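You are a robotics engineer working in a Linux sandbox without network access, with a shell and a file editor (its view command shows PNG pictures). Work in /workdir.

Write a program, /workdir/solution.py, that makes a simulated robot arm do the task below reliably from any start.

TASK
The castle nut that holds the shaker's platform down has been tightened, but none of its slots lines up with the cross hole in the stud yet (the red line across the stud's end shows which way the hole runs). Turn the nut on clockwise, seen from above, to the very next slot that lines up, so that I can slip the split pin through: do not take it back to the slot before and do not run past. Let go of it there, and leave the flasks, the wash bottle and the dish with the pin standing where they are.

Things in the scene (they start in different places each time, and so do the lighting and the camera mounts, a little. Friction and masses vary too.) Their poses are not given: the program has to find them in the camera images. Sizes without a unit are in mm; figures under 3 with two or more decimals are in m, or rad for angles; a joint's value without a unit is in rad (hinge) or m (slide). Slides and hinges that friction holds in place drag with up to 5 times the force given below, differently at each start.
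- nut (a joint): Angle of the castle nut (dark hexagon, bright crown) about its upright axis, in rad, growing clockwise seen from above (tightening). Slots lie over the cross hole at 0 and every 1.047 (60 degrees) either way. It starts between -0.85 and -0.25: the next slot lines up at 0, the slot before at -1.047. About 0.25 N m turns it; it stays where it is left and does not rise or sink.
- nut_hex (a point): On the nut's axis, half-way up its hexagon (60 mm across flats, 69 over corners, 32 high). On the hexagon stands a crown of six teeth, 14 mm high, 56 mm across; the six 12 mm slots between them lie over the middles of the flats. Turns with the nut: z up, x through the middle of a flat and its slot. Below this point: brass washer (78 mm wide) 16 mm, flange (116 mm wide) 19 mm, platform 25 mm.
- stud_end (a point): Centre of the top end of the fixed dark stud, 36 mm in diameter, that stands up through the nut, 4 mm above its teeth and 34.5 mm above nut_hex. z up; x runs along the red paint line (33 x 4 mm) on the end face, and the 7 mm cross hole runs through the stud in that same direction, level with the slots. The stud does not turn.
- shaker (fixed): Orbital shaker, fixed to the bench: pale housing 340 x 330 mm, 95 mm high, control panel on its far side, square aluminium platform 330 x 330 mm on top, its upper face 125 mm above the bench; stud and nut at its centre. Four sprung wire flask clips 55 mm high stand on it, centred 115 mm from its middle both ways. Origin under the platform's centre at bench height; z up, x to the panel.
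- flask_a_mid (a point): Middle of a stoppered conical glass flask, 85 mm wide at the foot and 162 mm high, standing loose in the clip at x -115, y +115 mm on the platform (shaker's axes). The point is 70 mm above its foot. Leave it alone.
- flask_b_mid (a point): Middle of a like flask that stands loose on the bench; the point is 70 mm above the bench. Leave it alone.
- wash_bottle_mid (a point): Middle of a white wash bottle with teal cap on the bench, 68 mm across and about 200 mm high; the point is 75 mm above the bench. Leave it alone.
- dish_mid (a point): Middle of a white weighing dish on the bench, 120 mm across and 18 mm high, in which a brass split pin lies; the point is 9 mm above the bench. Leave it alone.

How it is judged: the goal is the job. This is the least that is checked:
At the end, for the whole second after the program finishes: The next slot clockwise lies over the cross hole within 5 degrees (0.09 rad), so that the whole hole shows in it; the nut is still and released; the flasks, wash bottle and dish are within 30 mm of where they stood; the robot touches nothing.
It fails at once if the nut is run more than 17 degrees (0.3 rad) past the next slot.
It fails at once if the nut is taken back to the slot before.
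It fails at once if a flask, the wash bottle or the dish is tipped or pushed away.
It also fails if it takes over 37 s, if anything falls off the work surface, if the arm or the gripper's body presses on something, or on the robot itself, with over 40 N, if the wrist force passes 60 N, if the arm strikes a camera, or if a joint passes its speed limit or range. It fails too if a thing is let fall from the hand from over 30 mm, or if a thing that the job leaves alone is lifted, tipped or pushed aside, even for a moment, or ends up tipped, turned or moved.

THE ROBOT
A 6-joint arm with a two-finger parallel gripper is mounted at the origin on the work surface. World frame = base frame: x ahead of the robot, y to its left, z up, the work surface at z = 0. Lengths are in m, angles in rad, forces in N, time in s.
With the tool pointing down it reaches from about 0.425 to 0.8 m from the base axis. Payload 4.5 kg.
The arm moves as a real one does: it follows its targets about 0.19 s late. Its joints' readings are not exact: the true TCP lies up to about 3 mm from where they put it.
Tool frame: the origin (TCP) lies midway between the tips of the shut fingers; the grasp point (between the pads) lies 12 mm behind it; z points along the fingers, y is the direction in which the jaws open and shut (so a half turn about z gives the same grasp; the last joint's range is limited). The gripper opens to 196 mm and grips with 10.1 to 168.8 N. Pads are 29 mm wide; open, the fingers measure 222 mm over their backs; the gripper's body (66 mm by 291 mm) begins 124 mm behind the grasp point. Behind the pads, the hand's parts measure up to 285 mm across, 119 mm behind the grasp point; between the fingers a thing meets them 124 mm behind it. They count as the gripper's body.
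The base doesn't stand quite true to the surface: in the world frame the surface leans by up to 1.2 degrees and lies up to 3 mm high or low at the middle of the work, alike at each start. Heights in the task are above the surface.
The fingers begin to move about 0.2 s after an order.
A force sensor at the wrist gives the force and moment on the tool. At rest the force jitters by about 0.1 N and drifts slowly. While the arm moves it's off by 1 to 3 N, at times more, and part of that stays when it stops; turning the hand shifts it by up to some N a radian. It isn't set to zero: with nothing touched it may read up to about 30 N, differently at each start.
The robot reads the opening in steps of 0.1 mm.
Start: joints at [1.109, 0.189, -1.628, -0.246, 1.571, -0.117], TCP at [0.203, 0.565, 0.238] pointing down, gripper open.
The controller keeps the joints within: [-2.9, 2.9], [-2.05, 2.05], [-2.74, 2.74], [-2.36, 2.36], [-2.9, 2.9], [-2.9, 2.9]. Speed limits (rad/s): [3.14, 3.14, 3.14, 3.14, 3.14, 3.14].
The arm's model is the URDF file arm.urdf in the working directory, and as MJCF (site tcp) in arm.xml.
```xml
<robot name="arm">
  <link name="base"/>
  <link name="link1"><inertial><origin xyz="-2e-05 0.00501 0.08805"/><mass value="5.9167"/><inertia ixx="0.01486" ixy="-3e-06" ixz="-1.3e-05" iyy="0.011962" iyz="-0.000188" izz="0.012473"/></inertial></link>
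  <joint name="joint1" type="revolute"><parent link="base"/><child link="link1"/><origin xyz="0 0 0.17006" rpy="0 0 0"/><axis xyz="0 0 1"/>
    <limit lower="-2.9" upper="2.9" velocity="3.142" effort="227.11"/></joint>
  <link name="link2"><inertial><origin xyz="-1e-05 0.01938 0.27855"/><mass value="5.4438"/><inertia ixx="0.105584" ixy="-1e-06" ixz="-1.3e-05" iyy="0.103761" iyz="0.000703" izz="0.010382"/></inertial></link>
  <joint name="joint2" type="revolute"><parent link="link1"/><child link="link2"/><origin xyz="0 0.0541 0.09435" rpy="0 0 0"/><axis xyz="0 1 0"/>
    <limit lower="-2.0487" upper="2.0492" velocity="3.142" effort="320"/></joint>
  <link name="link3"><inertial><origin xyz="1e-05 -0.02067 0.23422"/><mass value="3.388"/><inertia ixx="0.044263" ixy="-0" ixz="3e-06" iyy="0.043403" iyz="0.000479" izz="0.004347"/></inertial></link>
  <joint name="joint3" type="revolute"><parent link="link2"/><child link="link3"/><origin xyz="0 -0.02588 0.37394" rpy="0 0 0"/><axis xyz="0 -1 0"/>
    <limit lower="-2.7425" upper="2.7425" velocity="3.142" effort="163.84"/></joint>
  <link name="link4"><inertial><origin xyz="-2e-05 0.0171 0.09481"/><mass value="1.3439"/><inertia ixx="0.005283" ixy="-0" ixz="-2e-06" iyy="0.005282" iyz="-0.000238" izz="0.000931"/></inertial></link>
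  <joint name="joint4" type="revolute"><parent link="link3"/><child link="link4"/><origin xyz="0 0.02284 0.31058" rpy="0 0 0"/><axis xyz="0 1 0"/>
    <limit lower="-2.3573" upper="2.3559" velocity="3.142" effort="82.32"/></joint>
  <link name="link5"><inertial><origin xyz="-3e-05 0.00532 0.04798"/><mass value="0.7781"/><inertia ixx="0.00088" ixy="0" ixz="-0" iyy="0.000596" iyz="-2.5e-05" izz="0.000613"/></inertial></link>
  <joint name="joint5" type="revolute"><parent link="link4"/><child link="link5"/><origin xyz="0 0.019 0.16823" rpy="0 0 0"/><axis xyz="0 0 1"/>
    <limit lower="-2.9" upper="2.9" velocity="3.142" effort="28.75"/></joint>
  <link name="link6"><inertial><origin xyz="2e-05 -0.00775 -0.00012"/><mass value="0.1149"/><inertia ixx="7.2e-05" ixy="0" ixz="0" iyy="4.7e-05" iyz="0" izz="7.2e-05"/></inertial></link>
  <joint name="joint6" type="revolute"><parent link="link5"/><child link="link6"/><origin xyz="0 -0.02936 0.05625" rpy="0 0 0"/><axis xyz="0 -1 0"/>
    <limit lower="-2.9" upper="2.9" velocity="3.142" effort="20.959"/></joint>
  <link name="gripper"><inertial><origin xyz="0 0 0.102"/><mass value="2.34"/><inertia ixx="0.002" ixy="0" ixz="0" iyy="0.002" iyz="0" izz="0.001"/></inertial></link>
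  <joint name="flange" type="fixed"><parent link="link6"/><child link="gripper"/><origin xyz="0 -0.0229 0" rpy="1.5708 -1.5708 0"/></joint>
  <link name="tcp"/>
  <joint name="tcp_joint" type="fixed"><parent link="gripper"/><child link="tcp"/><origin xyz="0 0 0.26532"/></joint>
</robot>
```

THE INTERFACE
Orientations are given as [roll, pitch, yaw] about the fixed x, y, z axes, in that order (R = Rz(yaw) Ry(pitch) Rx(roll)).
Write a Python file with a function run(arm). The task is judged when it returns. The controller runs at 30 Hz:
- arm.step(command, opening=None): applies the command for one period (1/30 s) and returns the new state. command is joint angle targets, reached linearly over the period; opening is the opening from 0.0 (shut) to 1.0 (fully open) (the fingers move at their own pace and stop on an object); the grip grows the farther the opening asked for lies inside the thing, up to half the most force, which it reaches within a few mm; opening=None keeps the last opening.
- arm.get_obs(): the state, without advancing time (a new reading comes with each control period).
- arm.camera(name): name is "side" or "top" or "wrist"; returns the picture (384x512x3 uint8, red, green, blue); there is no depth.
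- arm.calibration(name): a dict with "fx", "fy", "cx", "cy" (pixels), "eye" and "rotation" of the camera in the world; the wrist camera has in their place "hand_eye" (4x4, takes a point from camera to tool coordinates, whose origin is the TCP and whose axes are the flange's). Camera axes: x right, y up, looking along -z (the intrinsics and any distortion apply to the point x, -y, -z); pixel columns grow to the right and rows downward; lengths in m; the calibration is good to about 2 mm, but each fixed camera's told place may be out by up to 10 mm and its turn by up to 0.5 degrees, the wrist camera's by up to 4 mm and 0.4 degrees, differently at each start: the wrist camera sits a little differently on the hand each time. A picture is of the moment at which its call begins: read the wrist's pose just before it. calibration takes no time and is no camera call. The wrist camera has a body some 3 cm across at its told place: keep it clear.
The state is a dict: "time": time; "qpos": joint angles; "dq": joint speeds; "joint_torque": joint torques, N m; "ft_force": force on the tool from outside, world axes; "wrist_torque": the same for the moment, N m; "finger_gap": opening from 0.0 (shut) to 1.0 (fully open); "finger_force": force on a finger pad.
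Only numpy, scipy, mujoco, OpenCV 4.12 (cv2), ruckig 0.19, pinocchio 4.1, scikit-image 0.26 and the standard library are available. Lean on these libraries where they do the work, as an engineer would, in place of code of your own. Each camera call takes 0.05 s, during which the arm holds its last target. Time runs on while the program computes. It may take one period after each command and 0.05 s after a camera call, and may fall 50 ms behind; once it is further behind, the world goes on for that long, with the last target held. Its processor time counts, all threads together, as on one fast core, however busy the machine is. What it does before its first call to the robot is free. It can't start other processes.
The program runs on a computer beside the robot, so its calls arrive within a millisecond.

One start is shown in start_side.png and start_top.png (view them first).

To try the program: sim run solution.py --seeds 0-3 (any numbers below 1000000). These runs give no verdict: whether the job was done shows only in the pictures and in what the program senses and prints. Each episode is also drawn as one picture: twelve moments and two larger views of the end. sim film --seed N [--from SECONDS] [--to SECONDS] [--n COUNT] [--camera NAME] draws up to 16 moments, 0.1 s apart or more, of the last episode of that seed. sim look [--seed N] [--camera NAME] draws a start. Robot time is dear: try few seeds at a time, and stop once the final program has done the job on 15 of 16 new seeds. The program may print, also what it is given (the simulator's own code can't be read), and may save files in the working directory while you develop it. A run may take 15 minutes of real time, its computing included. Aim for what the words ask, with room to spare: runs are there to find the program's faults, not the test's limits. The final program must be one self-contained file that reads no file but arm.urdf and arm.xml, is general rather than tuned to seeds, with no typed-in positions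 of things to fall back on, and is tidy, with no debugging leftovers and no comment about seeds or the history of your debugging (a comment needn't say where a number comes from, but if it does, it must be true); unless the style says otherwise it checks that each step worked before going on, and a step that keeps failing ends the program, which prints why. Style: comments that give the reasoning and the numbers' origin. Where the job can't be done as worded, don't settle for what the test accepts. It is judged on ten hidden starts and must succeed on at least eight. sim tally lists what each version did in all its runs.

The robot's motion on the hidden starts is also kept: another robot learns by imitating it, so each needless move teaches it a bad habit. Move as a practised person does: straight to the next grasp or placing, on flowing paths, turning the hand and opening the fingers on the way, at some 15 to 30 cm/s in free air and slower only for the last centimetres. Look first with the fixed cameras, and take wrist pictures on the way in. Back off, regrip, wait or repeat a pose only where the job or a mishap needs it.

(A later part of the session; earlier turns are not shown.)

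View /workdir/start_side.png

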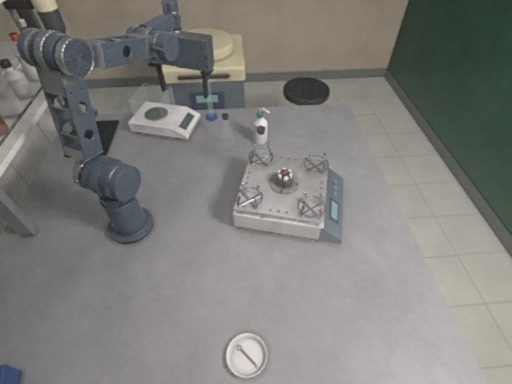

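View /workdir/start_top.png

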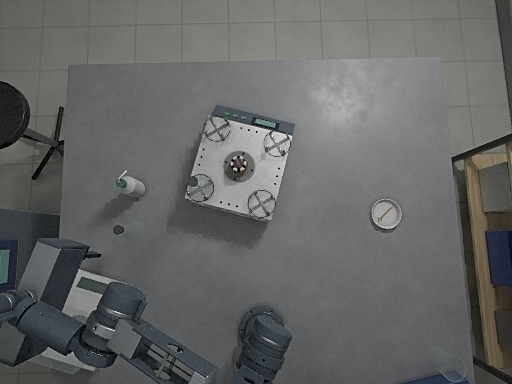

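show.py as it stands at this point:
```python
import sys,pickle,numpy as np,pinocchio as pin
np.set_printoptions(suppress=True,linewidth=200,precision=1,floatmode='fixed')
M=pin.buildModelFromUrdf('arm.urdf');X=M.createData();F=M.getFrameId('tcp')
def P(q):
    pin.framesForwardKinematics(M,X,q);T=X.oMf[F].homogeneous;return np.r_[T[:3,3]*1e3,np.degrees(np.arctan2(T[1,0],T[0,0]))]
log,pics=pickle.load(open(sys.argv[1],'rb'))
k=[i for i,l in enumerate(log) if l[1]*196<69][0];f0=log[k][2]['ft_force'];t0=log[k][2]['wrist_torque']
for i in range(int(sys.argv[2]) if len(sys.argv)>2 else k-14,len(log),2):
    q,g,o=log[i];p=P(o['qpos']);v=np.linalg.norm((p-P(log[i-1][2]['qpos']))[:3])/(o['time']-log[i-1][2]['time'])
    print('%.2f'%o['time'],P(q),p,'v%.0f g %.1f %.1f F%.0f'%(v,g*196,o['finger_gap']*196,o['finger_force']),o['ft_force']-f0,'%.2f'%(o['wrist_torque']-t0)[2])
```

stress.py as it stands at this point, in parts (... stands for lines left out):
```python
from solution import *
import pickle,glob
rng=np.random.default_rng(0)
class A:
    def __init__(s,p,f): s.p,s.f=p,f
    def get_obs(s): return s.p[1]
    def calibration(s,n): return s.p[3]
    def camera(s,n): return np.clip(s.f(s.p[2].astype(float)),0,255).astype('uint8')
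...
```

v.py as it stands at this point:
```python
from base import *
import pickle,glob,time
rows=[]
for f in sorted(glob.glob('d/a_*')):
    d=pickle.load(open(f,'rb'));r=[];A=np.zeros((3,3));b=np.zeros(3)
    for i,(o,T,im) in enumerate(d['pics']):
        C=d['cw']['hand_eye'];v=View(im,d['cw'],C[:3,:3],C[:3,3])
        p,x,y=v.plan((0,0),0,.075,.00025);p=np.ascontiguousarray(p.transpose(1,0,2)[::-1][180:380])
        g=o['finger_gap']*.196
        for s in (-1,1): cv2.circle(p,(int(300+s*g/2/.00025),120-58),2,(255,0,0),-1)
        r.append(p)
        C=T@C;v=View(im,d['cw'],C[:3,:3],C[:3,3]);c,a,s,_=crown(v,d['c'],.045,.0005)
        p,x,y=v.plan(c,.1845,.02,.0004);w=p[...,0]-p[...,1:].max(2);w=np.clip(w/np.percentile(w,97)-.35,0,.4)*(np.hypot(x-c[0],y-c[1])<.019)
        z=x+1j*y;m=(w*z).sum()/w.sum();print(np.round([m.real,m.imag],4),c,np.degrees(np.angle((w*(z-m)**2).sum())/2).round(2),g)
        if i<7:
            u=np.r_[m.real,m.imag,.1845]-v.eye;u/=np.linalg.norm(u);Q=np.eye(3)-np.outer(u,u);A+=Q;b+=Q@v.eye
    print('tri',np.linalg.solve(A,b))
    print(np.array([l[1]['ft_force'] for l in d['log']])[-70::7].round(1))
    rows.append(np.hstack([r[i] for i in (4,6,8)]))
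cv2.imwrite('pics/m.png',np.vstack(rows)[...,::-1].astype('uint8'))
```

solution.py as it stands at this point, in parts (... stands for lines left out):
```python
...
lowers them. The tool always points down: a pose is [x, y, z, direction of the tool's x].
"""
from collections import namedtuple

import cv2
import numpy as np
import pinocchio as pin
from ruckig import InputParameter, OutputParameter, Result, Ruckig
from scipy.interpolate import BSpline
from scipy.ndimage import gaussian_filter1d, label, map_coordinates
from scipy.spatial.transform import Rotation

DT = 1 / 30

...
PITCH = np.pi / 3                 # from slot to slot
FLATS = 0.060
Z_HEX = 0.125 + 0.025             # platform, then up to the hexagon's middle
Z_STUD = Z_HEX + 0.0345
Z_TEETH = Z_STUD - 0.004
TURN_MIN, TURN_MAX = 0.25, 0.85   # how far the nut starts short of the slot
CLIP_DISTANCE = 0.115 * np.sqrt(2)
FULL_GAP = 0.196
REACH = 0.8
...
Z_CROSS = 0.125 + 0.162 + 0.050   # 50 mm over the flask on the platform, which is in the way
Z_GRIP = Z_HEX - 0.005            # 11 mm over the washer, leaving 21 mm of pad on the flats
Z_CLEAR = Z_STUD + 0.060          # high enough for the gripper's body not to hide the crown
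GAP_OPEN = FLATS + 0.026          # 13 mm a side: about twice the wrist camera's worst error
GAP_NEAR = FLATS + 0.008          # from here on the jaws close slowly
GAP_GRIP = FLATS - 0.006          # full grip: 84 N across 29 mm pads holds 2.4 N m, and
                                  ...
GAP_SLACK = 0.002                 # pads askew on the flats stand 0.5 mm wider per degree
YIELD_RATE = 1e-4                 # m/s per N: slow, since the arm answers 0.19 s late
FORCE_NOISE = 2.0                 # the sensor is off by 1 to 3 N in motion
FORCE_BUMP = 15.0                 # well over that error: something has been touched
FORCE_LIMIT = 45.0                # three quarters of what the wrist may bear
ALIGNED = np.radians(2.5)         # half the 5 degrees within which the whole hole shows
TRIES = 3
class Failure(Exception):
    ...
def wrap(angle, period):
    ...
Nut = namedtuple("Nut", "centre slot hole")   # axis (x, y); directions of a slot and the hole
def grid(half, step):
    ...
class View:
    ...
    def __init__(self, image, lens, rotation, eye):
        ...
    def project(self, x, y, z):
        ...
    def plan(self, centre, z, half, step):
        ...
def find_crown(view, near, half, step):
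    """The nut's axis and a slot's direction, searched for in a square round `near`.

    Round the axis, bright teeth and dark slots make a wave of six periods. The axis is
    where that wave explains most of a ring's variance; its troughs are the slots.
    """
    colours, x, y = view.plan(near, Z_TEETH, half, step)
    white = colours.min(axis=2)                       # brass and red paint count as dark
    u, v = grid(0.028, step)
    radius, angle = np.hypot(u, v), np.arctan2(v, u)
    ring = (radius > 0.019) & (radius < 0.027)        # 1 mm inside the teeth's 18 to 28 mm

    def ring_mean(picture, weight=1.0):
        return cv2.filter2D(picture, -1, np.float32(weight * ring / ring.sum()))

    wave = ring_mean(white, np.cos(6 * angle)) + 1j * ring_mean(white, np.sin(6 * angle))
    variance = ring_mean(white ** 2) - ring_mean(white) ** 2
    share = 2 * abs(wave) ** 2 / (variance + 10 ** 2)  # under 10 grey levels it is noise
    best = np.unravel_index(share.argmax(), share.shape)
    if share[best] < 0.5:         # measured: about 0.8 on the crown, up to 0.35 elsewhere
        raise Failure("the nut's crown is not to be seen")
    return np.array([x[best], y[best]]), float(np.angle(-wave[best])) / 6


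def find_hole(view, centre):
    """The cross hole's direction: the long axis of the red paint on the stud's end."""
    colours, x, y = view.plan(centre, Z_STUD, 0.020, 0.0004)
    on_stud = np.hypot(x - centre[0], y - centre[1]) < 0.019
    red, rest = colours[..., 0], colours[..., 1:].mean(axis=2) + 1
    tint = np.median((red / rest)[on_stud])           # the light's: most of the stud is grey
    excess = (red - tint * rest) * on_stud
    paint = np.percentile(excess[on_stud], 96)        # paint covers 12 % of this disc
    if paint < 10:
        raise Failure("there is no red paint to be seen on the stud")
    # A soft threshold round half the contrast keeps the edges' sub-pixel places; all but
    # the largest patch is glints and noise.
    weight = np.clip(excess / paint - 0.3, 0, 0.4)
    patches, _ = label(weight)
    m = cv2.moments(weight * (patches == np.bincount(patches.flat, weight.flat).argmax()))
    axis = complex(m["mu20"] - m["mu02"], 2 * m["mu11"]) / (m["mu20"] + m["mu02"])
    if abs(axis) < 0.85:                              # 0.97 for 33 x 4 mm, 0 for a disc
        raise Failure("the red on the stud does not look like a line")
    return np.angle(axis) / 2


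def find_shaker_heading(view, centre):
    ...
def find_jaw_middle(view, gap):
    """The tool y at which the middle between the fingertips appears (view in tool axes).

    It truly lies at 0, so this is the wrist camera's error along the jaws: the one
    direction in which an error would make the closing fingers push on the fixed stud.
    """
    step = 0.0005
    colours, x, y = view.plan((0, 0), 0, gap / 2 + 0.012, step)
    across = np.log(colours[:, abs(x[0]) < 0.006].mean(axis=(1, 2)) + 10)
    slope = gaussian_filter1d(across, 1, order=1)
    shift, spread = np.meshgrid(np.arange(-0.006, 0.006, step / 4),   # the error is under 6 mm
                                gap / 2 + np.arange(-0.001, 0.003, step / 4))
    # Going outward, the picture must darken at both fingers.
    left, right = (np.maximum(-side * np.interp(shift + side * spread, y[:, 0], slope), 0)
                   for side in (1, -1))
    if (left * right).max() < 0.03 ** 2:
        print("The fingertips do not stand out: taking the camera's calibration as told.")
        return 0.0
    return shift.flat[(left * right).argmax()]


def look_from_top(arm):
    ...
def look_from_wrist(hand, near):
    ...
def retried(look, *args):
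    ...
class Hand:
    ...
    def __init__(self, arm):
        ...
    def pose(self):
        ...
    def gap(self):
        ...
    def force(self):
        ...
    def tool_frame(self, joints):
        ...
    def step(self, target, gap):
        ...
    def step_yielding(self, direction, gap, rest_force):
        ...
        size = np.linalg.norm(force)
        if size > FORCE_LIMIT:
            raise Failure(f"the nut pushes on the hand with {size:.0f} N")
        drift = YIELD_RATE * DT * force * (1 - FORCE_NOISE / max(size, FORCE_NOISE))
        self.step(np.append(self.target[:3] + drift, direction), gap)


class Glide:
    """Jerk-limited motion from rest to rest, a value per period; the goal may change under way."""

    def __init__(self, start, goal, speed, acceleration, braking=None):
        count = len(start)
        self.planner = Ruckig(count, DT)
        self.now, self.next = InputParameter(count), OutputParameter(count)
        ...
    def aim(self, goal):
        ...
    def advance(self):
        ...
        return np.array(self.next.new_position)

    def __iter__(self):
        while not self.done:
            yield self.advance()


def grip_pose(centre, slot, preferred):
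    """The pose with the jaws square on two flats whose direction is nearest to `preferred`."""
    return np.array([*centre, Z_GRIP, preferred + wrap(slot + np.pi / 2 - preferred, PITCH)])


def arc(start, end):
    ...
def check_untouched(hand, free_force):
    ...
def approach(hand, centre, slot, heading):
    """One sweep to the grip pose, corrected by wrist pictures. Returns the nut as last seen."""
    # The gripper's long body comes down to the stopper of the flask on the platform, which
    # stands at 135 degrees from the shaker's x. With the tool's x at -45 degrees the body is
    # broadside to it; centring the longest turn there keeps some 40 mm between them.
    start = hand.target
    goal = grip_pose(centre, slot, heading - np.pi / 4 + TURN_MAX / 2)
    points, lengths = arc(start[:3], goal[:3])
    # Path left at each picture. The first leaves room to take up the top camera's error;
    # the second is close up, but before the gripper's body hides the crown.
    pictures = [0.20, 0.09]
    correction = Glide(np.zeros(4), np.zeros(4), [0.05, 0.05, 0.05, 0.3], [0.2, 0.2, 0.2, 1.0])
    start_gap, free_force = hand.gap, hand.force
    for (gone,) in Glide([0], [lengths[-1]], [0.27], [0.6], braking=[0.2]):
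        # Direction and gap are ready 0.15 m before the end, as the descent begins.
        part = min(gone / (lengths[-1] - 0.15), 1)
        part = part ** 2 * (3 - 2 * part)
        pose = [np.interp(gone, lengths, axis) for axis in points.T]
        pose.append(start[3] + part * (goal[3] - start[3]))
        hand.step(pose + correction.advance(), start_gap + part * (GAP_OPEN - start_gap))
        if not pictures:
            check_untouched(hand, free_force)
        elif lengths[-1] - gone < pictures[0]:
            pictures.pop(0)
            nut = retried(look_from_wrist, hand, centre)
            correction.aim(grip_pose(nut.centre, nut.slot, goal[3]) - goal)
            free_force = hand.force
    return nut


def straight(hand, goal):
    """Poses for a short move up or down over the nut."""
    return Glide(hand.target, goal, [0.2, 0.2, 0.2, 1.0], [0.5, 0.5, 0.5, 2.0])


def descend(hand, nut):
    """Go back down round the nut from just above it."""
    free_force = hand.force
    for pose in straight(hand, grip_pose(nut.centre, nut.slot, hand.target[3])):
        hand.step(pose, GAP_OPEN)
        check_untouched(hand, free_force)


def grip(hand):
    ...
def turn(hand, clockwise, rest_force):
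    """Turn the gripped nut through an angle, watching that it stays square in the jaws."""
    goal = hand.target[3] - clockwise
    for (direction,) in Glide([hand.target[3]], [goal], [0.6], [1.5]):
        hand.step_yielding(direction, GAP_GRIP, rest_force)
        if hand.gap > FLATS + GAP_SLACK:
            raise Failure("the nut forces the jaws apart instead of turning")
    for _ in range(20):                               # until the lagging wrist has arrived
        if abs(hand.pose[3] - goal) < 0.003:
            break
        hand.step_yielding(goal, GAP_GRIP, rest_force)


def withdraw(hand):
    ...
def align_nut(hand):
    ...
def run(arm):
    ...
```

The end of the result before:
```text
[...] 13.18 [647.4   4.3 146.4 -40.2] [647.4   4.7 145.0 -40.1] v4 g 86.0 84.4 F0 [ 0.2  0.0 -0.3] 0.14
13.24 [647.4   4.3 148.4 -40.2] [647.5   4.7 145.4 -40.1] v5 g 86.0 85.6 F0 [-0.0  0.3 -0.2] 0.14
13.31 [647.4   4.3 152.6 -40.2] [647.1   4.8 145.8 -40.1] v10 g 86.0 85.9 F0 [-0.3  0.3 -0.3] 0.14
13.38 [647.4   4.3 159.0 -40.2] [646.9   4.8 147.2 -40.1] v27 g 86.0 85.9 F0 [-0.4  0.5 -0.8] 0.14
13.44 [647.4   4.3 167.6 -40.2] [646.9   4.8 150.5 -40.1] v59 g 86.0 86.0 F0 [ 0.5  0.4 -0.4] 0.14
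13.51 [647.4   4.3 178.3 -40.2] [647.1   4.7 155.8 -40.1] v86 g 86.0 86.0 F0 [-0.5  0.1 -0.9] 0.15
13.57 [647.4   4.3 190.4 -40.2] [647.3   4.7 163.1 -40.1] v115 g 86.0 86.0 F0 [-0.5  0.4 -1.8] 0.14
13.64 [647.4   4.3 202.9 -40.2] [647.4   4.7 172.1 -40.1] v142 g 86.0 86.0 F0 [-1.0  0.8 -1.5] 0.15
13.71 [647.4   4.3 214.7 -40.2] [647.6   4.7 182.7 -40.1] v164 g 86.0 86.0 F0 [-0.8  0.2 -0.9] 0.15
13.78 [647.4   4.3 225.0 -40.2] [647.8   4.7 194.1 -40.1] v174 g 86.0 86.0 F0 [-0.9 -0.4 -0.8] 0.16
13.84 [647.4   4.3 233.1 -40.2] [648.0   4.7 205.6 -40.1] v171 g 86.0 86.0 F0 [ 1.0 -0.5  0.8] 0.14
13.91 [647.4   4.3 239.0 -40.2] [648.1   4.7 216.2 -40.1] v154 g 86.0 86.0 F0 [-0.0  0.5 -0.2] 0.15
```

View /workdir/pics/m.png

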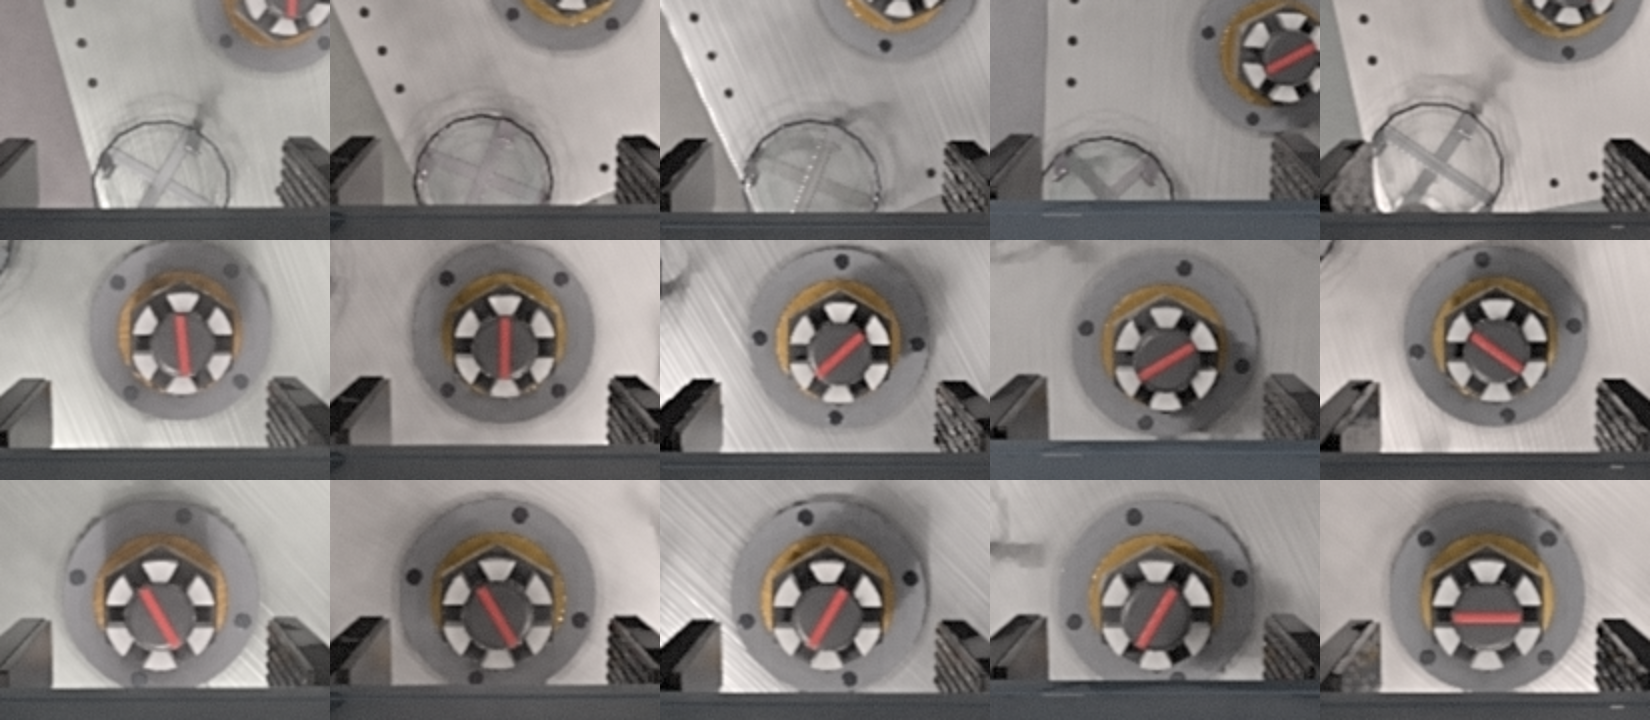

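```bash
cd /workdir; sed -e 's/^    if abs(axis) < 0.85:/    print("axis %.2f paint %.0f"%(abs(axis),paint),end=" | ")\n    if abs(axis) < 0.:/' -e 's/^    if (left \* right).max() </    k=(left*right).argmax();print("edges %.2f %.2f shift %.2f spread %.2f"%(left.flat[k],right.flat[k],shift.flat[k]*1e3,(spread.flat[k]-gap\/2)*1e3),end=" ")\n&/' solution.py > dbg.py
sed -n '1,11p' stress.py | sed 's/from solution/from dbg/' | grep -v '^for k' > st2.py; cat >> st2.py <<'E'
for p in P:
    if p[0]=='top': c=look_from_top(A(p,lambda i:i))[0];print();continue
    for f in (lambda i:i,F['bright'],F['blur']): look_from_wrist(Hand(A(p,f)),c)
    print()
E
python3 st2.py
```

```text

edges 0.14 0.06 shift -2.00 spread 1.00 axis 0.91 paint 68 | edges 0.09 0.05 shift -1.75 spread 1.25 axis 0.83 paint 57 | edges 0.11 0.05 shift -1.87 spread 1.13 axis 0.90 paint 64 | 
edges 0.15 0.20 shift -2.00 spread 1.00 axis 0.92 paint 80 | edges 0.11 0.11 shift -2.00 spread 1.50 axis 0.85 paint 67 | edges 0.12 0.15 shift -1.87 spread 1.25 axis 0.91 paint 76 | 
edges 0.23 0.16 shift -1.75 spread 1.25 axis 0.93 paint 90 | edges 0.17 0.08 shift -2.00 spread 1.50 axis 0.84 paint 60 | edges 0.18 0.12 shift -1.75 spread 1.25 axis 0.92 paint 85 | 

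edges 0.30 0.05 shift 2.25 spread 1.38 axis 0.91 paint 69 | edges 0.26 0.05 shift 2.50 spread 1.63 axis 0.86 paint 74 | edges 0.23 0.04 shift 2.50 spread 1.63 axis 0.90 paint 65 | 
edges 0.29 0.13 shift 2.00 spread 1.50 axis 0.92 paint 73 | edges 0.24 0.10 shift 2.25 spread 1.75 axis 0.90 paint 97 | edges 0.22 0.10 shift 2.13 spread 1.63 axis 0.91 paint 70 | 
edges 0.30 0.09 shift 2.00 spread 1.50 axis 0.93 paint 72 | edges 0.27 0.08 shift 2.25 spread 1.75 axis 0.91 paint 98 | edges 0.24 0.07 shift 2.25 spread 1.63 axis 0.92 paint 69 | 

edges 0.09 0.04 shift 2.00 spread 0.75 axis 0.91 paint 80 | edges 0.06 0.03 shift 2.00 spread 1.25 axis 0.85 paint 87 | edges 0.07 0.03 shift 2.00 spread 0.75 axis 0.90 paint 76 | 
edges 0.10 0.18 shift 1.75 spread 0.75 axis 0.92 paint 88 | edges 0.07 0.09 shift 1.63 spread 1.13 axis 0.86 paint 86 | edges 0.08 0.14 shift 1.75 spread 0.75 axis 0.91 paint 84 | 
edges 0.11 0.17 shift 1.75 spread 0.75 axis 0.93 paint 88 | edges 0.09 0.07 shift 1.50 spread 1.00 axis 0.87 paint 80 | edges 0.09 0.13 shift 1.75 spread 0.75 axis 0.92 paint 84 | 

edges 0.13 0.11 shift 1.25 spread 0.88 axis 0.90 paint 69 | edges 0.13 0.10 shift 1.00 spread 1.13 axis 0.88 paint 98 | edges 0.10 0.09 shift 1.13 spread 1.00 axis 0.90 paint 65 | 
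edges 0.08 0.21 shift 0.50 spread 1.00 axis 0.92 paint 75 | edges 0.09 0.19 shift 0.25 spread 1.25 axis 0.90 paint 93 | edges 0.06 0.17 shift 0.50 spread 1.00 axis 0.92 paint 71 | 
edges 0.16 0.19 shift 0.75 spread 1.25 axis 0.93 paint 81 | edges 0.16 0.15 shift 0.50 spread 1.50 axis 0.90 paint 84 | edges 0.12 0.15 shift 0.75 spread 1.25 axis 0.93 paint 77 | 

edges 0.13 0.17 shift 1.38 spread 1.25 axis 0.91 paint 69 | edges 0.07 0.08 shift 1.50 spread 1.63 axis 0.88 paint 84 | edges 0.10 0.13 shift 1.50 spread 1.50 axis 0.90 paint 65 | 
edges 0.22 0.28 shift 1.50 spread 1.50 axis 0.92 paint 77 | edges 0.17 0.19 shift 1.75 spread 1.75 axis 0.89 paint 89 | edges 0.18 0.22 shift 1.50 spread 1.50 axis 0.92 paint 73 | 
edges 0.29 0.19 shift 1.75 spread 1.25 axis 0.93 paint 83 | edges 0.24 0.11 shift 2.00 spread 1.50 axis 0.89 paint 81 | edges 0.23 0.14 shift 1.88 spread 1.38 axis 0.93 paint 79 | 

edges 0.24 0.01 shift 0.25 spread 1.63 axis 0.91 paint 67 | edges 0.15 0.01 shift 2.75 spread -0.88 axis 0.80 paint 56 | edges 0.18 0.01 shift 3.13 spread -1.00 axis 0.90 paint 63 | 
edges 0.25 0.12 shift 1.00 spread 0.50 axis 0.92 paint 73 | edges 0.18 0.08 shift 0.88 spread 0.63 axis 0.88 paint 74 | edges 0.19 0.09 shift 1.00 spread 0.50 axis 0.92 paint 69 | 
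edges 0.31 0.14 shift 1.25 spread 0.75 axis 0.93 paint 74 | edges 0.25 0.12 shift 1.25 spread 0.75 axis 0.90 paint 78 | edges 0.24 0.11 shift 1.25 spread 0.75 axis 0.92 paint 71 | 
edges 0.31 0.14 shift 1.13 spread 0.63 axis 0.93 paint 75 | edges 0.25 0.11 shift 1.25 spread 0.75 axis 0.90 paint 76 | edges 0.24 0.11 shift 1.25 spread 0.75 axis 0.92 paint 71 |
```

```bash
cd /workdir; python3 - <<'E'
s=open('solution.py').read()
def r(a,b):
    global s
    assert s.count(a)==1,a
    s=s.replace(a,b)
r("if abs(axis) < 0.85:                              # 0.97 for 33 x 4 mm, 0 for a disc","if abs(axis) < 0.7:           # the line measures about 0.9; a disc would give 0")
r("np.arange(-0.001, 0.003, step / 4))","np.arange(0, 0.0025, step / 4))")
r("    if (left * right).max() < 0.03 ** 2:\n","    best = (left * right).argmax()\n    if min(left.flat[best], right.flat[best]) < 0.025:   # true edges measure 0.04 to 0.3\n")
r("shift.flat[(left * right).argmax()]","shift.flat[best]")
open('solution.py','w').write(s)
E
python3 stress.py; sim run solution.py --seeds 100-105
```

```text
The fingertips do not stand out: taking the camera's calibration as told.
The fingertips do not stand out: taking the camera's calibration as told.
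dark [0.   0.01 0.  ] [0.71 0.08 0.08] []
The fingertips do not stand out: taking the camera's calibration as told.
The fingertips do not stand out: taking the camera's calibration as told.
bright [0.   0.17 1.  ] [0.71 0.28 0.73] []
The fingertips do not stand out: taking the camera's calibration as told.
The fingertips do not stand out: taking the camera's calibration as told.
noise [0.   0.12 0.  ] [0.5  0.08 1.44] []
The fingertips do not stand out: taking the camera's calibration as told.
The fingertips do not stand out: taking the camera's calibration as told.
blur [0.   0.08 0.  ] [0.71 0.05 0.02] []
The fingertips do not stand out: taking the camera's calibration as told.
The fingertips do not stand out: taking the camera's calibration as told.
warm [0.   0.01 0.  ] [0.   0.   0.02] []
The fingertips do not stand out: taking the camera's calibration as told.
The fingertips do not stand out: taking the camera's calibration as told.
cold [0.   0.03 0.  ] [0.5  0.05 0.03] []
seed 100: ran (9.9 s)
  peaks (forces smoothed over 0.04 s; joint_speed as a share of its limit): {'wrist_N': 9.97, 'joint_speed': 0.19}
  printed:
    Turning the nut 21.1 degrees clockwise.
    Done: the slot lies 0.1 degrees short of the hole.
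seed 101: ran (10.17 s)
  peaks (forces smoothed over 0.04 s; joint_speed as a share of its limit): {'wrist_N': 3.65, 'joint_speed': 0.19}
  printed:
    The fingertips do not stand out: taking the camera's calibration as told.
    Turning the nut 20.3 degrees clockwise.
    Done: the slot lies 0.2 degrees short of the hole.
seed 102: ran (10.0 s)
  peaks (forces smoothed over 0.04 s; joint_speed as a share of its limit): {'wrist_N': 28.77, 'joint_speed': 0.26}
  printed:
    The fingertips do not stand out: taking the camera's calibration as told.
    Turning the nut 28.8 degrees clockwise.
    Done: the slot lies 0.3 degrees short of the hole.
seed 103: ran (10.53 s)
  peaks (forces smoothed over 0.04 s; joint_speed as a share of its limit): {'wrist_N': 4.34, 'joint_speed': 0.21}
  printed:
    Turning the nut 34.7 degrees clockwise.
    Done: the slot lies 0.1 degrees short of the hole.
seed 104: ran (10.03 s)
  peaks (forces smoothed over 0.04 s; joint_speed as a share of its limit): {'wrist_N': 7.02, 'joint_speed': 0.19}
  printed:
    The fingertips do not stand out: taking the camera's calibration as told.
    Turning the nut 31.3 degrees clockwise.
    Done: the slot lies 0.4 degrees short of the hole.
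seed 105: stopped at 2.33 s: the program stopped with an error, or used up its computing time (2.33 s)
  peaks (forces smoothed over 0.04 s; joint_speed as a share of its limit): {'wrist_N': 1.41, 'joint_speed': 0.29}
  printed:
    Traceback (most recent call last):
      File "/workdir/solution.py", line 430, in run
        remaining = align_nut(hand)
      File "/workdir/solution.py", line 407, in align_nut
        nut = approach(hand, *retried(look_from_top, hand.arm))
      File "/workdir/solution.py", line 338, in approach
        hand.step(pose + correction.advance(), start_gap + part * (GAP_OPEN - start_gap))
                         ~~~~~~~~~~~~~~~~~~^^
      File "/workdir/solution.py", line 291, in advance
        self.done = self.planner.update(self.now, self.next) == Result.Finished
                    ~~~~~~~~~~~~~~~~~~~^^^^^^^^^^^^^^^^^^^^^
    ruckig.RuckigError: 
    [ruckig] error in step 1, dof: 0 input: 
    inp.current_position = [0, 0, 0, 0]
    inp.current_velocity = [0, 0, 0, 0]
    inp.current_acceleration = [0, 0, 0, 0]
    inp.target_position = [-0.009000000000000008, -0.01100000000000001, 0, 0.008700450261433956]
    inp.target_velocity = [0, 0, 0, 0]
    inp.target_acceleration = [0, 0, 0, 0]
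    inp.max_velocity = [0.05, 0.05, 0.05, 0.3]
    inp.max_acceleration = [0.2, 0.2, 0.2, 1]
    inp.max_jerk = [1.333333333333333, 1.333333333333333, 1.333333333333333, 6.666666666666667]
    inp.max_position = [inf, inf, inf, inf]
    inp.min_position = [-inf, -inf, -inf, -inf]
    inp.min_acceleration = [-0.2, -0.2, -0.2, -1]
seed 100 drawn, picture: /workdir/pics/film_21_100.png
seed 101 drawn, picture: /workdir/pics/film_21_101.png
seed 102 drawn, picture: /workdir/pics/film_21_102.png
seed 103 drawn, picture: /workdir/pics/film_21_103.png
seed 104 drawn, picture: /workdir/pics/film_21_104.png
seed 105 drawn, picture: /workdir/pics/film_21_105.png
6 run
```

```bash
cd /workdir; python3 - <<'E'
s=open('solution.py').read()
def r(a,b):
    global s
    assert s.count(a)==1,a
    s=s.replace(a,b)
a=s.index("class Glide:");b=s.index("def grip_pose")
s=s[:a]+'''def glide(start, goal, speed, acceleration, braking=None):
    """Jerk-limited motion of one value from rest to rest, sampled each period."""
    motion, trajectory = InputParameter(1), Trajectory(1)
    motion.current_position, motion.target_position = [start], [goal]
    motion.max_velocity = [speed]
    motion.max_acceleration, motion.min_acceleration = [acceleration], [-(braking or acceleration)]
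    motion.max_jerk = [acceleration / 0.15]           # 0.15 s to full acceleration
    Ruckig(1).calculate(motion, trajectory)
    return [trajectory.at_time(t)[0][0] for t in np.arange(DT, trajectory.duration + DT, DT)]


def ease(part):
    """Rises smoothly from 0 to 1 as `part` does, and stays there."""
    part = min(part, 1)
    return part ** 2 * (3 - 2 * part)


'''+s[b:]
r("InputParameter, OutputParameter, Result, Ruckig","InputParameter, Ruckig, Trajectory")
a=s.index("    correction = Glide(");b=s.index("def descend")
s=s[:a]+'''    corrections = []              # (change of the goal, how far along the path it was seen)
    aim, start_gap, free_force = goal, hand.gap, hand.force
    for gone in glide(0, total, speed=0.27, acceleration=0.6, braking=0.2):
        part = ease(gone / (total - 0.15))   # direction and gap are ready as the descent begins
        pose = np.append([np.interp(gone, lengths, axis) for axis in points.T],
                         start[3] + part * (goal[3] - start[3]))
        for change, seen in corrections:     # taken up by the time the tips are beside the crown
            pose += change * ease((gone - seen) / (total - 0.035 - seen))
        hand.step(pose, start_gap + part * (GAP_OPEN - start_gap))
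        if not pictures:
            check_untouched(hand, free_force)
        elif total - gone < pictures[0]:
            pictures.pop(0)
            nut = retried(look_from_wrist, hand, centre)
            better = grip_pose(nut.centre, nut.slot, goal[3])
            corrections.append((better - aim, gone))
            aim, free_force = better, hand.force
    return nut


def straight(hand, goal):
    """Poses for a short straight move up or down over the nut."""
    start, change = hand.target, goal - hand.target
    length = np.linalg.norm(change[:3])
    return [start + change * gone / length for gone in glide(0, length, speed=0.2, acceleration=0.5)]


'''+s[b:]
r("    points, lengths = arc(start[:3], goal[:3])\n","    points, lengths = arc(start[:3], goal[:3])\n    total = lengths[-1]\n")
r("for (direction,) in Glide([hand.target[3]], [goal], [0.6], [1.5]):","for direction in glide(hand.target[3], goal, speed=0.6, acceleration=1.5):")
open('solution.py','w').write(s)
from solution import *
g=np.random.default_rng(0)
for i in range(20000):
    L=g.uniform(.5,1.3);assert abs(glide(0,L,.27,.6,.2)[-1]-L)<1e-6
    L=g.uniform(.05,.12);assert abs(glide(0,L,.2,.5)[-1]-L)<1e-6
    a=g.uniform(-2,1);L=a+g.uniform(-1,.3);assert abs(glide(a,L,.6,1.5)[-1]-L)<1e-6
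print('fuzz ok')
E
cat solution.py rec.txt > dev.py; mkdir -p old; sim run dev.py --seeds 102,105
cat > v.py <<'E'
import pickle,glob,os,cv2,numpy as np
R=[]
for f in sorted(glob.glob('d/r_*'),key=os.path.getmtime)[-3:]:
    print(f);R.append(np.hstack([cv2.resize(p[2][150:250,165:360],None,fx=3,fy=3,interpolation=cv2.INTER_CUBIC) for p in pickle.load(open(f,'rb'))[1][1:4]]))
cv2.imwrite('pics/m.png',np.vstack(R)[...,::-1])
E
python3 v.py
```

View /workdir/pics/m.png

```text
fuzz ok
seed 102: ran (10.14 s, 0.07 s of it while the program computed)
  peaks (forces smoothed over 0.04 s; joint_speed as a share of its limit): {'wrist_N': 29.26, 'joint_speed': 0.26}
  printed:
    The fingertips do not stand out: taking the camera's calibration as told.
    jaw 0.00 [0.528  0.0315] [-26.78   4.29]
    jaw 0.75 [0.529  0.0305] [-27.12   4.08]
    Turning the nut 28.8 degrees clockwise.
    jaw 0.75 [0.5275 0.029 ] [4.35 4.06]
    Done: the slot lies 0.3 degrees short of the hole.
    d/r_79759.pkl
seed 105: ran (10.17 s, 0.07 s of it while the program computed)
  peaks (forces smoothed over 0.04 s; joint_speed as a share of its limit): {'wrist_N': 28.79, 'joint_speed': 0.29}
  printed:
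    jaw 4.25 [0.601 0.195] [-11.65   7.22]
    jaw 4.38 [0.6005 0.1955] [-11.34   7.31]
    Turning the nut 41.3 degrees clockwise.
    jaw 4.25 [0.599 0.194] [7.12 7.38]
    Done: the slot lies 0.3 degrees past the hole.
    d/r_16326.pkl
seed 102 drawn, picture: /workdir/pics/film_23_102.png
seed 105 drawn, picture: /workdir/pics/film_23_105.png
2 run
d/r_20372.pkl
d/r_79759.pkl
d/r_16326.pkl
```

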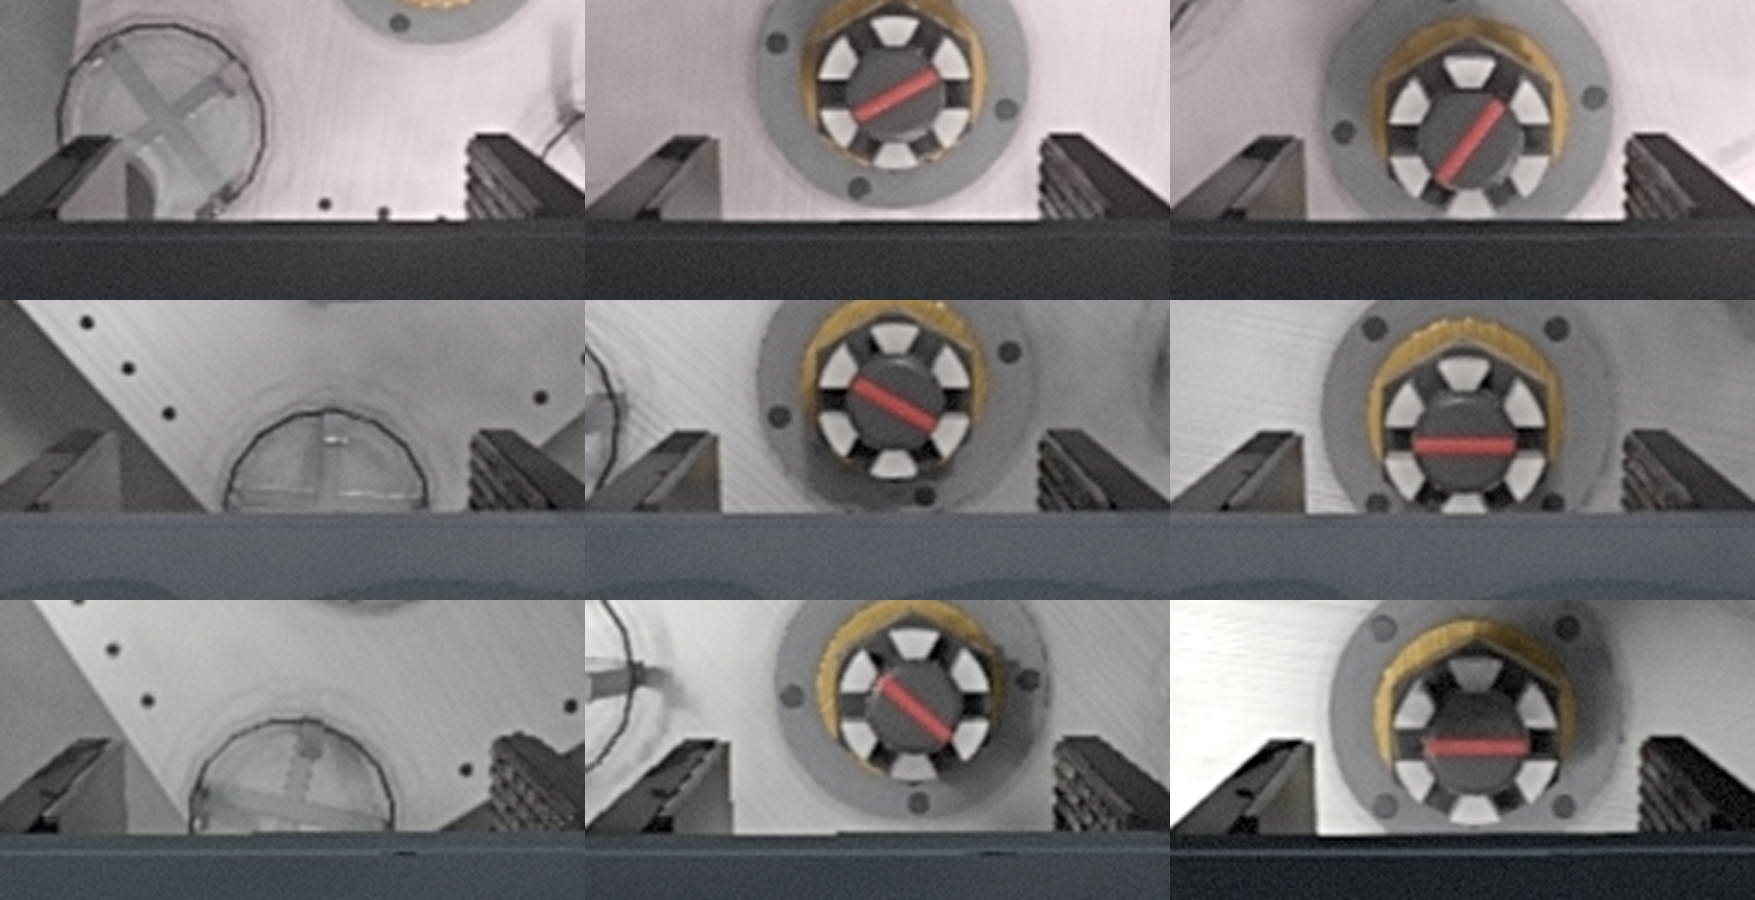

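```bash
cd /workdir; for f in 79759 16326; do python3 show.py d/r_$f.pkl | sed -n '12,56p'; echo; done
sed -e 's/^    if share\[best\] < 0.5:/    print("%.2f (%.2f)"%(share[best],share[np.hypot(x-x[best],y-y[best])>.012].max()),end=" ")\n&/' solution.py > dbg.py; sed -i "s/(lambda i:i,F\['bright'\],F\['blur'\])/(lambda i:i,)/" st2.py; python3 st2.py
```

```text
4.86 [529.0  30.5 145.0 -57.1] [529.0  30.3 145.1 -57.1] v2 g 62.2 68.0 F0 [ 0.0 -0.1  0.0] 0.00
4.92 [529.0  30.5 145.0 -57.1] [529.0  30.3 145.0 -57.1] v1 g 60.6 66.4 F0 [ 0.0 -0.1  0.1] -0.01
4.99 [529.0  30.5 145.0 -57.1] [529.0  30.3 145.0 -57.1] v0 g 58.9 64.7 F0 [ 0.1 -0.0  0.1] 0.01
5.06 [529.0  30.5 145.0 -57.1] [529.0  30.4 145.0 -57.1] v1 g 57.3 63.1 F0 [ 0.0 -0.1  0.0] 0.00
5.12 [529.0  30.5 145.0 -57.1] [529.0  30.4 145.0 -57.1] v1 g 55.6 61.4 F0 [ 0.1 -0.1  0.1] 0.00
5.19 [529.0  30.5 145.0 -57.1] [529.1  30.5 145.1 -57.1] v3 g 54.0 59.8 F14 [ 4.6  0.9 -3.5] 0.01
5.26 [529.0  30.5 145.0 -57.1] [529.0  30.5 145.0 -57.1] v2 g 54.0 59.7 F84 [-1.8 -0.2  2.3] -0.01
5.33 [529.0  30.5 145.0 -57.1] [529.0  30.5 145.0 -57.1] v1 g 54.0 59.7 F84 [-1.9 -0.3  2.3] 0.00
5.39 [529.0  30.5 145.0 -57.1] [529.0  30.5 145.0 -57.1] v1 g 54.0 59.7 F84 [-1.8 -0.1  2.4] -0.00
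5.46 [529.0  30.5 145.0 -57.1] [529.0  30.5 145.0 -57.1] v1 g 54.0 59.7 F84 [-1.8 -0.3  2.4] -0.00
5.53 [529.0  30.5 145.0 -57.1] [529.0  30.5 145.0 -57.1] v1 g 54.0 59.7 F84 [-1.7 -0.2  2.4] 0.00
5.59 [529.0  30.5 145.0 -57.3] [529.0  30.5 145.0 -57.1] v1 g 54.0 59.7 F84 [-1.9 -0.3  2.4] -0.01
5.66 [529.0  30.5 145.0 -57.9] [529.1  30.5 145.0 -57.1] v1 g 54.0 59.7 F84 [-1.9 -0.3  2.4] 0.01
5.72 [529.0  30.5 145.0 -58.8] [529.0  30.4 145.0 -57.2] v1 g 54.0 59.7 F84 [-1.2 -0.7  2.2] 0.76
5.79 [529.0  30.5 145.0 -60.1] [529.0  30.4 145.0 -57.6] v1 g 54.0 59.7 F84 [-4.6 -0.5  4.1] 0.76
5.86 [528.9  30.5 145.1 -61.7] [529.0  30.4 145.0 -58.4] v0 g 54.0 59.7 F84 [-9.7 -0.5  9.3] 0.79
5.92 [528.9  30.5 145.1 -63.8] [528.9  30.3 144.9 -59.4] v3 g 54.0 59.7 F84 [-14.9  -1.0  16.1] 0.82
5.99 [528.8  30.5 145.2 -66.0] [528.9  30.3 145.0 -60.8] v1 g 54.0 59.7 F84 [-20.6  -1.0  22.2] 0.83
6.06 [528.7  30.5 145.4 -68.3] [528.7  30.2 145.0 -62.5] v3 g 54.0 59.7 F84 [-20.3  -0.5  20.5] 0.85
6.12 [528.5  30.5 145.5 -70.6] [528.6  30.2 144.9 -64.5] v3 g 54.0 59.7 F84 [-20.5  -1.9  19.4] 0.86
6.19 [528.4  30.5 145.6 -72.9] [528.5  30.1 145.0 -66.6] v2 g 54.0 59.7 F84 [-19.5  -2.0  18.9] 0.85
6.26 [528.3  30.5 145.7 -75.2] [528.3  30.0 145.0 -68.8] v3 g 54.0 59.7 F84 [-18.7  -2.1  16.9] 0.85
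6.33 [528.2  30.4 145.8 -77.5] [528.1  30.0 145.0 -71.0] v3 g 54.0 59.7 F84 [-17.2  -2.3  14.7] 0.84
6.39 [528.1  30.4 145.9 -79.7] [527.9  30.0 145.0 -73.3] v3 g 54.0 59.7 F84 [-16.8  -2.1  13.6] 0.85
6.46 [528.0  30.4 146.0 -81.6] [527.8  29.9 145.0 -75.5] v3 g 54.0 59.7 F84 [-15.6  -4.0  12.9] 0.86
6.53 [527.9  30.4 146.1 -83.2] [527.6  29.9 145.0 -77.7] v3 g 54.0 59.7 F84 [-14.4  -4.5  12.8] 0.86
6.59 [527.8  30.4 146.2 -84.5] [527.4  29.8 145.0 -79.7] v2 g 54.0 59.7 F84 [-14.5  -3.8  12.2] 0.87
6.66 [527.7  30.3 146.2 -85.3] [527.3  29.8 145.0 -81.5] v2 g 54.0 59.7 F84 [-13.4  -3.8  10.8] 0.86
6.72 [527.6  30.3 146.3 -85.7] [527.2  29.8 145.0 -82.9] v2 g 54.0 59.7 F84 [-12.1  -3.9  10.6] 0.84
6.79 [527.5  30.3 146.3 -85.9] [527.1  29.8 145.0 -84.0] v2 g 54.0 59.7 F84 [-11.2  -3.2   8.2] 0.84
6.86 [527.5  30.3 146.4 -85.9] [527.0  29.8 145.0 -84.8] v1 g 54.0 59.7 F84 [-9.1 -4.3  6.2] 0.83
6.92 [527.4  30.3 146.4 -85.9] [527.0  29.8 145.0 -85.2] v1 g 54.0 59.7 F84 [-7.1 -4.2  3.9] 0.82
6.99 [527.4  30.2 146.4 -85.9] [526.9  29.8 145.0 -85.5] v2 g 54.0 59.7 F84 [-5.1 -4.3  2.2] 0.82
7.06 [527.4  30.2 146.4 -85.9] [526.9  29.8 145.0 -85.6] v1 g 54.0 59.7 F84 [-3.5 -4.4  0.5] 0.81
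7.12 [527.4  30.2 146.5 -85.9] [526.9  29.8 145.0 -85.7] v1 g 54.0 59.7 F84 [-2.2 -4.7 -0.3] 0.80
7.19 [527.4  30.2 146.4 -85.9] [526.9  29.8 145.1 -85.7] v1 g 54.0 59.7 F84 [-1.3 -4.5 -1.1] 0.80
7.26 [527.4  30.2 146.4 -85.9] [526.9  29.8 145.0 -85.8] v1 g 86.0 59.7 F84 [ 2.5 -3.5 -6.1] 0.78
7.33 [527.4  30.2 146.4 -85.9] [526.9  29.8 145.0 -85.8] v1 g 86.0 59.7 F84 [  6.0  -3.8 -10.1] 0.77
7.39 [527.4  30.2 146.4 -85.9] [526.9  29.8 145.1 -85.8] v1 g 86.0 59.7 F84 [  6.3  -3.6 -10.2] 0.77
7.46 [527.4  30.2 146.4 -85.9] [527.0  30.2 145.2 -85.9] v14 g 86.0 62.1 F0 [ 0.6  0.9 -0.4] 0.06
7.53 [527.4  30.2 146.4 -85.9] [527.1  30.8 145.6 -86.0] v7 g 86.0 73.3 F0 [-0.1  0.4 -0.1] 0.06
7.59 [527.4  30.2 146.6 -85.9] [527.2  30.8 145.9 -86.0] v3 g 86.0 82.7 F0 [-0.1 -0.2 -0.2] 0.06
7.66 [527.4  30.2 147.8 -85.9] [527.2  30.8 146.0 -86.0] v2 g 86.0 85.2 F0 [ 0.0 -0.0 -0.2] 0.07
7.72 [527.4  30.2 150.8 -85.9] [527.1  30.7 146.4 -86.0] v6 g 86.0 85.8 F0 [-0.3  0.3 -0.8] 0.06
7.79 [527.4  30.2 156.1 -85.9] [527.0  30.7 147.4 -85.9] v20 g 86.0 85.9 F0 [-0.1 -0.1 -1.4] 0.06

4.58 [600.5 195.5 145.0 -41.3] [600.6 195.4 145.1 -41.4] v0 g 62.2 68.0 F0 [ 0.0 -0.1 -0.1] 0.00
4.65 [600.5 195.5 145.0 -41.3] [600.6 195.4 145.0 -41.4] v2 g 60.6 66.4 F0 [ 0.1 -0.0 -0.0] -0.00
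4.72 [600.5 195.5 145.0 -41.3] [600.6 195.4 145.0 -41.4] v1 g 58.9 64.7 F0 [ 0.1 -0.0 -0.1] 0.00
4.78 [600.5 195.5 145.0 -41.3] [600.6 195.4 145.0 -41.4] v1 g 57.3 63.1 F0 [ 0.0 -0.2 -0.1] 0.01
4.85 [600.5 195.5 145.0 -41.3] [600.6 195.4 145.0 -41.4] v2 g 55.6 61.4 F0 [ 0.0 -0.1 -0.0] 0.01
4.92 [600.5 195.5 145.0 -41.3] [600.3 194.9 144.8 -41.4] v11 g 54.0 59.9 F19 [-17.4  -4.8  20.3] -0.58
4.98 [600.4 195.5 145.1 -41.3] [600.3 194.9 144.8 -41.4] v0 g 54.0 59.7 F84 [-20.4  -5.7  20.2] -0.71
5.05 [600.2 195.4 145.3 -41.3] [600.3 194.9 144.8 -41.4] v2 g 54.0 59.7 F84 [-19.7  -5.6  18.6] -0.69
5.12 [600.1 195.4 145.4 -41.3] [600.3 194.9 144.8 -41.4] v1 g 54.0 59.7 F84 [-16.5  -4.8  15.8] -0.69
5.18 [600.0 195.4 145.5 -41.3] [600.3 194.9 144.8 -41.4] v0 g 54.0 59.7 F84 [-12.6  -3.9  12.8] -0.69
5.25 [599.9 195.3 145.5 -41.4] [600.3 194.9 144.8 -41.4] v0 g 54.0 59.7 F84 [-9.0 -3.0  9.9] -0.69
5.32 [599.9 195.3 145.6 -41.6] [600.3 194.8 144.8 -41.4] v1 g 54.0 59.7 F84 [-5.9 -2.4  7.5] -0.69
5.38 [599.9 195.3 145.6 -42.1] [600.2 194.9 144.8 -41.4] v1 g 54.0 59.7 F84 [-3.4 -2.0  5.4] -0.36
5.45 [599.9 195.3 145.7 -43.0] [600.2 194.9 144.8 -41.5] v1 g 54.0 59.7 F84 [-1.8 -2.1  4.1] 0.68
5.52 [599.9 195.3 145.7 -44.3] [600.2 194.9 144.8 -41.8] v1 g 54.0 59.7 F84 [ 1.0 -2.2  1.5] 0.83
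5.58 [599.9 195.3 145.7 -46.0] [600.2 194.8 144.9 -42.6] v1 g 54.0 59.7 F84 [ 4.9 -2.3 -1.8] 0.83
5.65 [599.9 195.3 145.7 -48.0] [600.1 194.8 144.9 -43.7] v1 g 54.0 59.7 F84 [ 6.1 -1.9 -4.0] 0.82
5.72 [599.9 195.3 145.6 -50.2] [600.1 194.7 144.9 -45.1] v2 g 54.0 59.7 F84 [ 4.2 -2.6 -2.3] 0.84
5.78 [599.9 195.3 145.6 -52.5] [600.0 194.7 144.8 -46.8] v3 g 54.0 59.7 F84 [ 0.4 -3.7  0.0] 0.85
5.85 [599.9 195.2 145.6 -54.8] [599.9 194.6 144.8 -48.7] v2 g 54.0 59.7 F84 [-0.9 -4.2  1.6] 0.85
5.92 [599.9 195.2 145.6 -57.1] [599.8 194.5 144.8 -50.8] v3 g 54.0 59.7 F84 [-2.9 -4.5  3.5] 0.85
5.98 [599.9 195.2 145.7 -59.4] [599.8 194.5 144.8 -53.0] v3 g 54.0 59.7 F84 [-5.0 -5.6  4.7] 0.84
6.05 [599.9 195.2 145.7 -61.7] [599.7 194.4 144.8 -55.3] v1 g 54.0 59.7 F84 [-6.5 -5.1  6.6] 0.85
6.12 [599.8 195.1 145.7 -64.0] [599.6 194.3 144.8 -57.5] v2 g 54.0 59.7 F84 [-7.2 -5.9  7.2] 0.85
6.18 [599.8 195.1 145.8 -66.3] [599.5 194.3 144.8 -59.8] v2 g 54.0 59.7 F84 [-8.7 -6.2  8.2] 0.85
6.25 [599.7 195.1 145.8 -68.6] [599.4 194.2 144.8 -62.1] v2 g 54.0 59.7 F84 [-9.1 -6.9  9.6] 0.84
6.32 [599.7 195.0 145.9 -70.9] [599.2 194.2 144.8 -64.4] v3 g 54.0 59.7 F84 [-9.6 -6.8  8.6] 0.84
6.38 [599.6 195.0 145.9 -73.1] [599.1 194.1 144.8 -66.6] v2 g 54.0 59.7 F84 [-10.1  -6.2   9.1] 0.84
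6.45 [599.6 195.0 146.0 -75.4] [599.0 194.1 144.8 -68.9] v2 g 54.0 59.7 F84 [-11.3  -6.5  10.6] 0.84
6.52 [599.5 194.9 146.0 -77.5] [598.9 194.0 144.8 -71.2] v2 g 54.0 59.7 F84 [-10.8  -7.7   9.8] 0.82
6.58 [599.5 194.9 146.1 -79.3] [598.8 194.0 144.9 -73.5] v2 g 54.0 59.7 F84 [-11.3  -7.7  10.1] 0.81
6.65 [599.4 194.8 146.2 -80.7] [598.7 193.9 144.8 -75.6] v2 g 54.0 59.7 F84 [-11.2  -8.2  10.4] 0.80
6.72 [599.3 194.8 146.2 -81.7] [598.6 194.0 144.8 -77.4] v1 g 54.0 59.7 F84 [-10.0  -7.8   9.7] 0.78
6.78 [599.3 194.7 146.3 -82.3] [598.5 193.9 144.8 -79.0] v1 g 54.0 59.7 F84 [-8.4 -6.6  9.1] 0.77
6.85 [599.2 194.7 146.3 -82.6] [598.4 193.9 144.9 -80.3] v1 g 54.0 59.7 F84 [-8.0 -7.0  7.7] 0.75
6.92 [599.2 194.7 146.4 -82.7] [598.3 193.9 144.8 -81.2] v1 g 54.0 59.7 F84 [-6.2 -6.2  6.5] 0.73
6.98 [599.1 194.6 146.4 -82.7] [598.3 193.9 144.9 -81.8] v1 g 54.0 59.7 F84 [-5.0 -5.4  5.6] 0.72
7.05 [599.1 194.6 146.4 -82.7] [598.3 193.9 144.8 -82.2] v2 g 54.0 59.7 F84 [-4.1 -4.4  4.6] 0.72
7.12 [599.1 194.6 146.4 -82.7] [598.3 193.9 144.9 -82.3] v1 g 54.0 59.7 F84 [-2.9 -4.3  3.4] 0.72
7.18 [599.1 194.6 146.5 -82.7] [598.3 193.9 144.9 -82.5] v0 g 54.0 59.7 F84 [-1.9 -4.2  2.0] 0.72
7.25 [599.1 194.6 146.5 -82.7] [598.2 193.9 144.8 -82.5] v1 g 54.0 59.7 F84 [-0.3 -4.3 -0.8] 0.71
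7.32 [599.1 194.6 146.5 -82.7] [598.3 193.9 144.9 -82.6] v1 g 86.0 59.7 F84 [ 1.0 -4.1 -3.4] 0.70
7.38 [599.1 194.6 146.5 -82.7] [598.2 193.9 144.9 -82.6] v1 g 86.0 59.7 F84 [ 2.1 -4.1 -5.8] 0.70
7.45 [599.1 194.6 146.5 -82.7] [598.2 193.9 144.9 -82.7] v1 g 86.0 59.7 F84 [ 3.3 -3.9 -8.1] 0.71
7.52 [599.1 194.6 146.5 -82.7] [598.7 195.3 146.0 -82.8] v33 g 86.0 67.1 F0 [-0.2  0.6  0.9] -0.13

0.84 (0.30) 
0.79 (0.26) 
0.80 (0.31) 
0.80 (0.34) 
0.85 (0.26) 
0.80 (0.29) 
0.80 (0.29) 
0.78 (0.24) 
0.87 (0.33) 
0.80 (0.27) 
0.79 (0.29) 
0.78 (0.34) 
0.82 (0.32) 
0.81 (0.21) 
0.77 (0.29) 
0.66 (0.21) 
0.89 (0.29) 
0.78 (0.27) 
0.77 (0.30) 
0.73 (0.29) 
0.87 (0.32) 
0.80 (0.27) 
0.80 (0.27) 
0.80 (0.23) 
0.81 (0.34) 
The fingertips do not stand out: taking the camera's calibration as told.
0.80 (0.26) 
0.78 (0.25) 
0.78 (0.24) 
0.78 (0.22) 
0.83 (0.30) 
The fingertips do not stand out: taking the camera's calibration as told.
0.80 (0.24) 
0.78 (0.23) 
0.76 (0.32)
```

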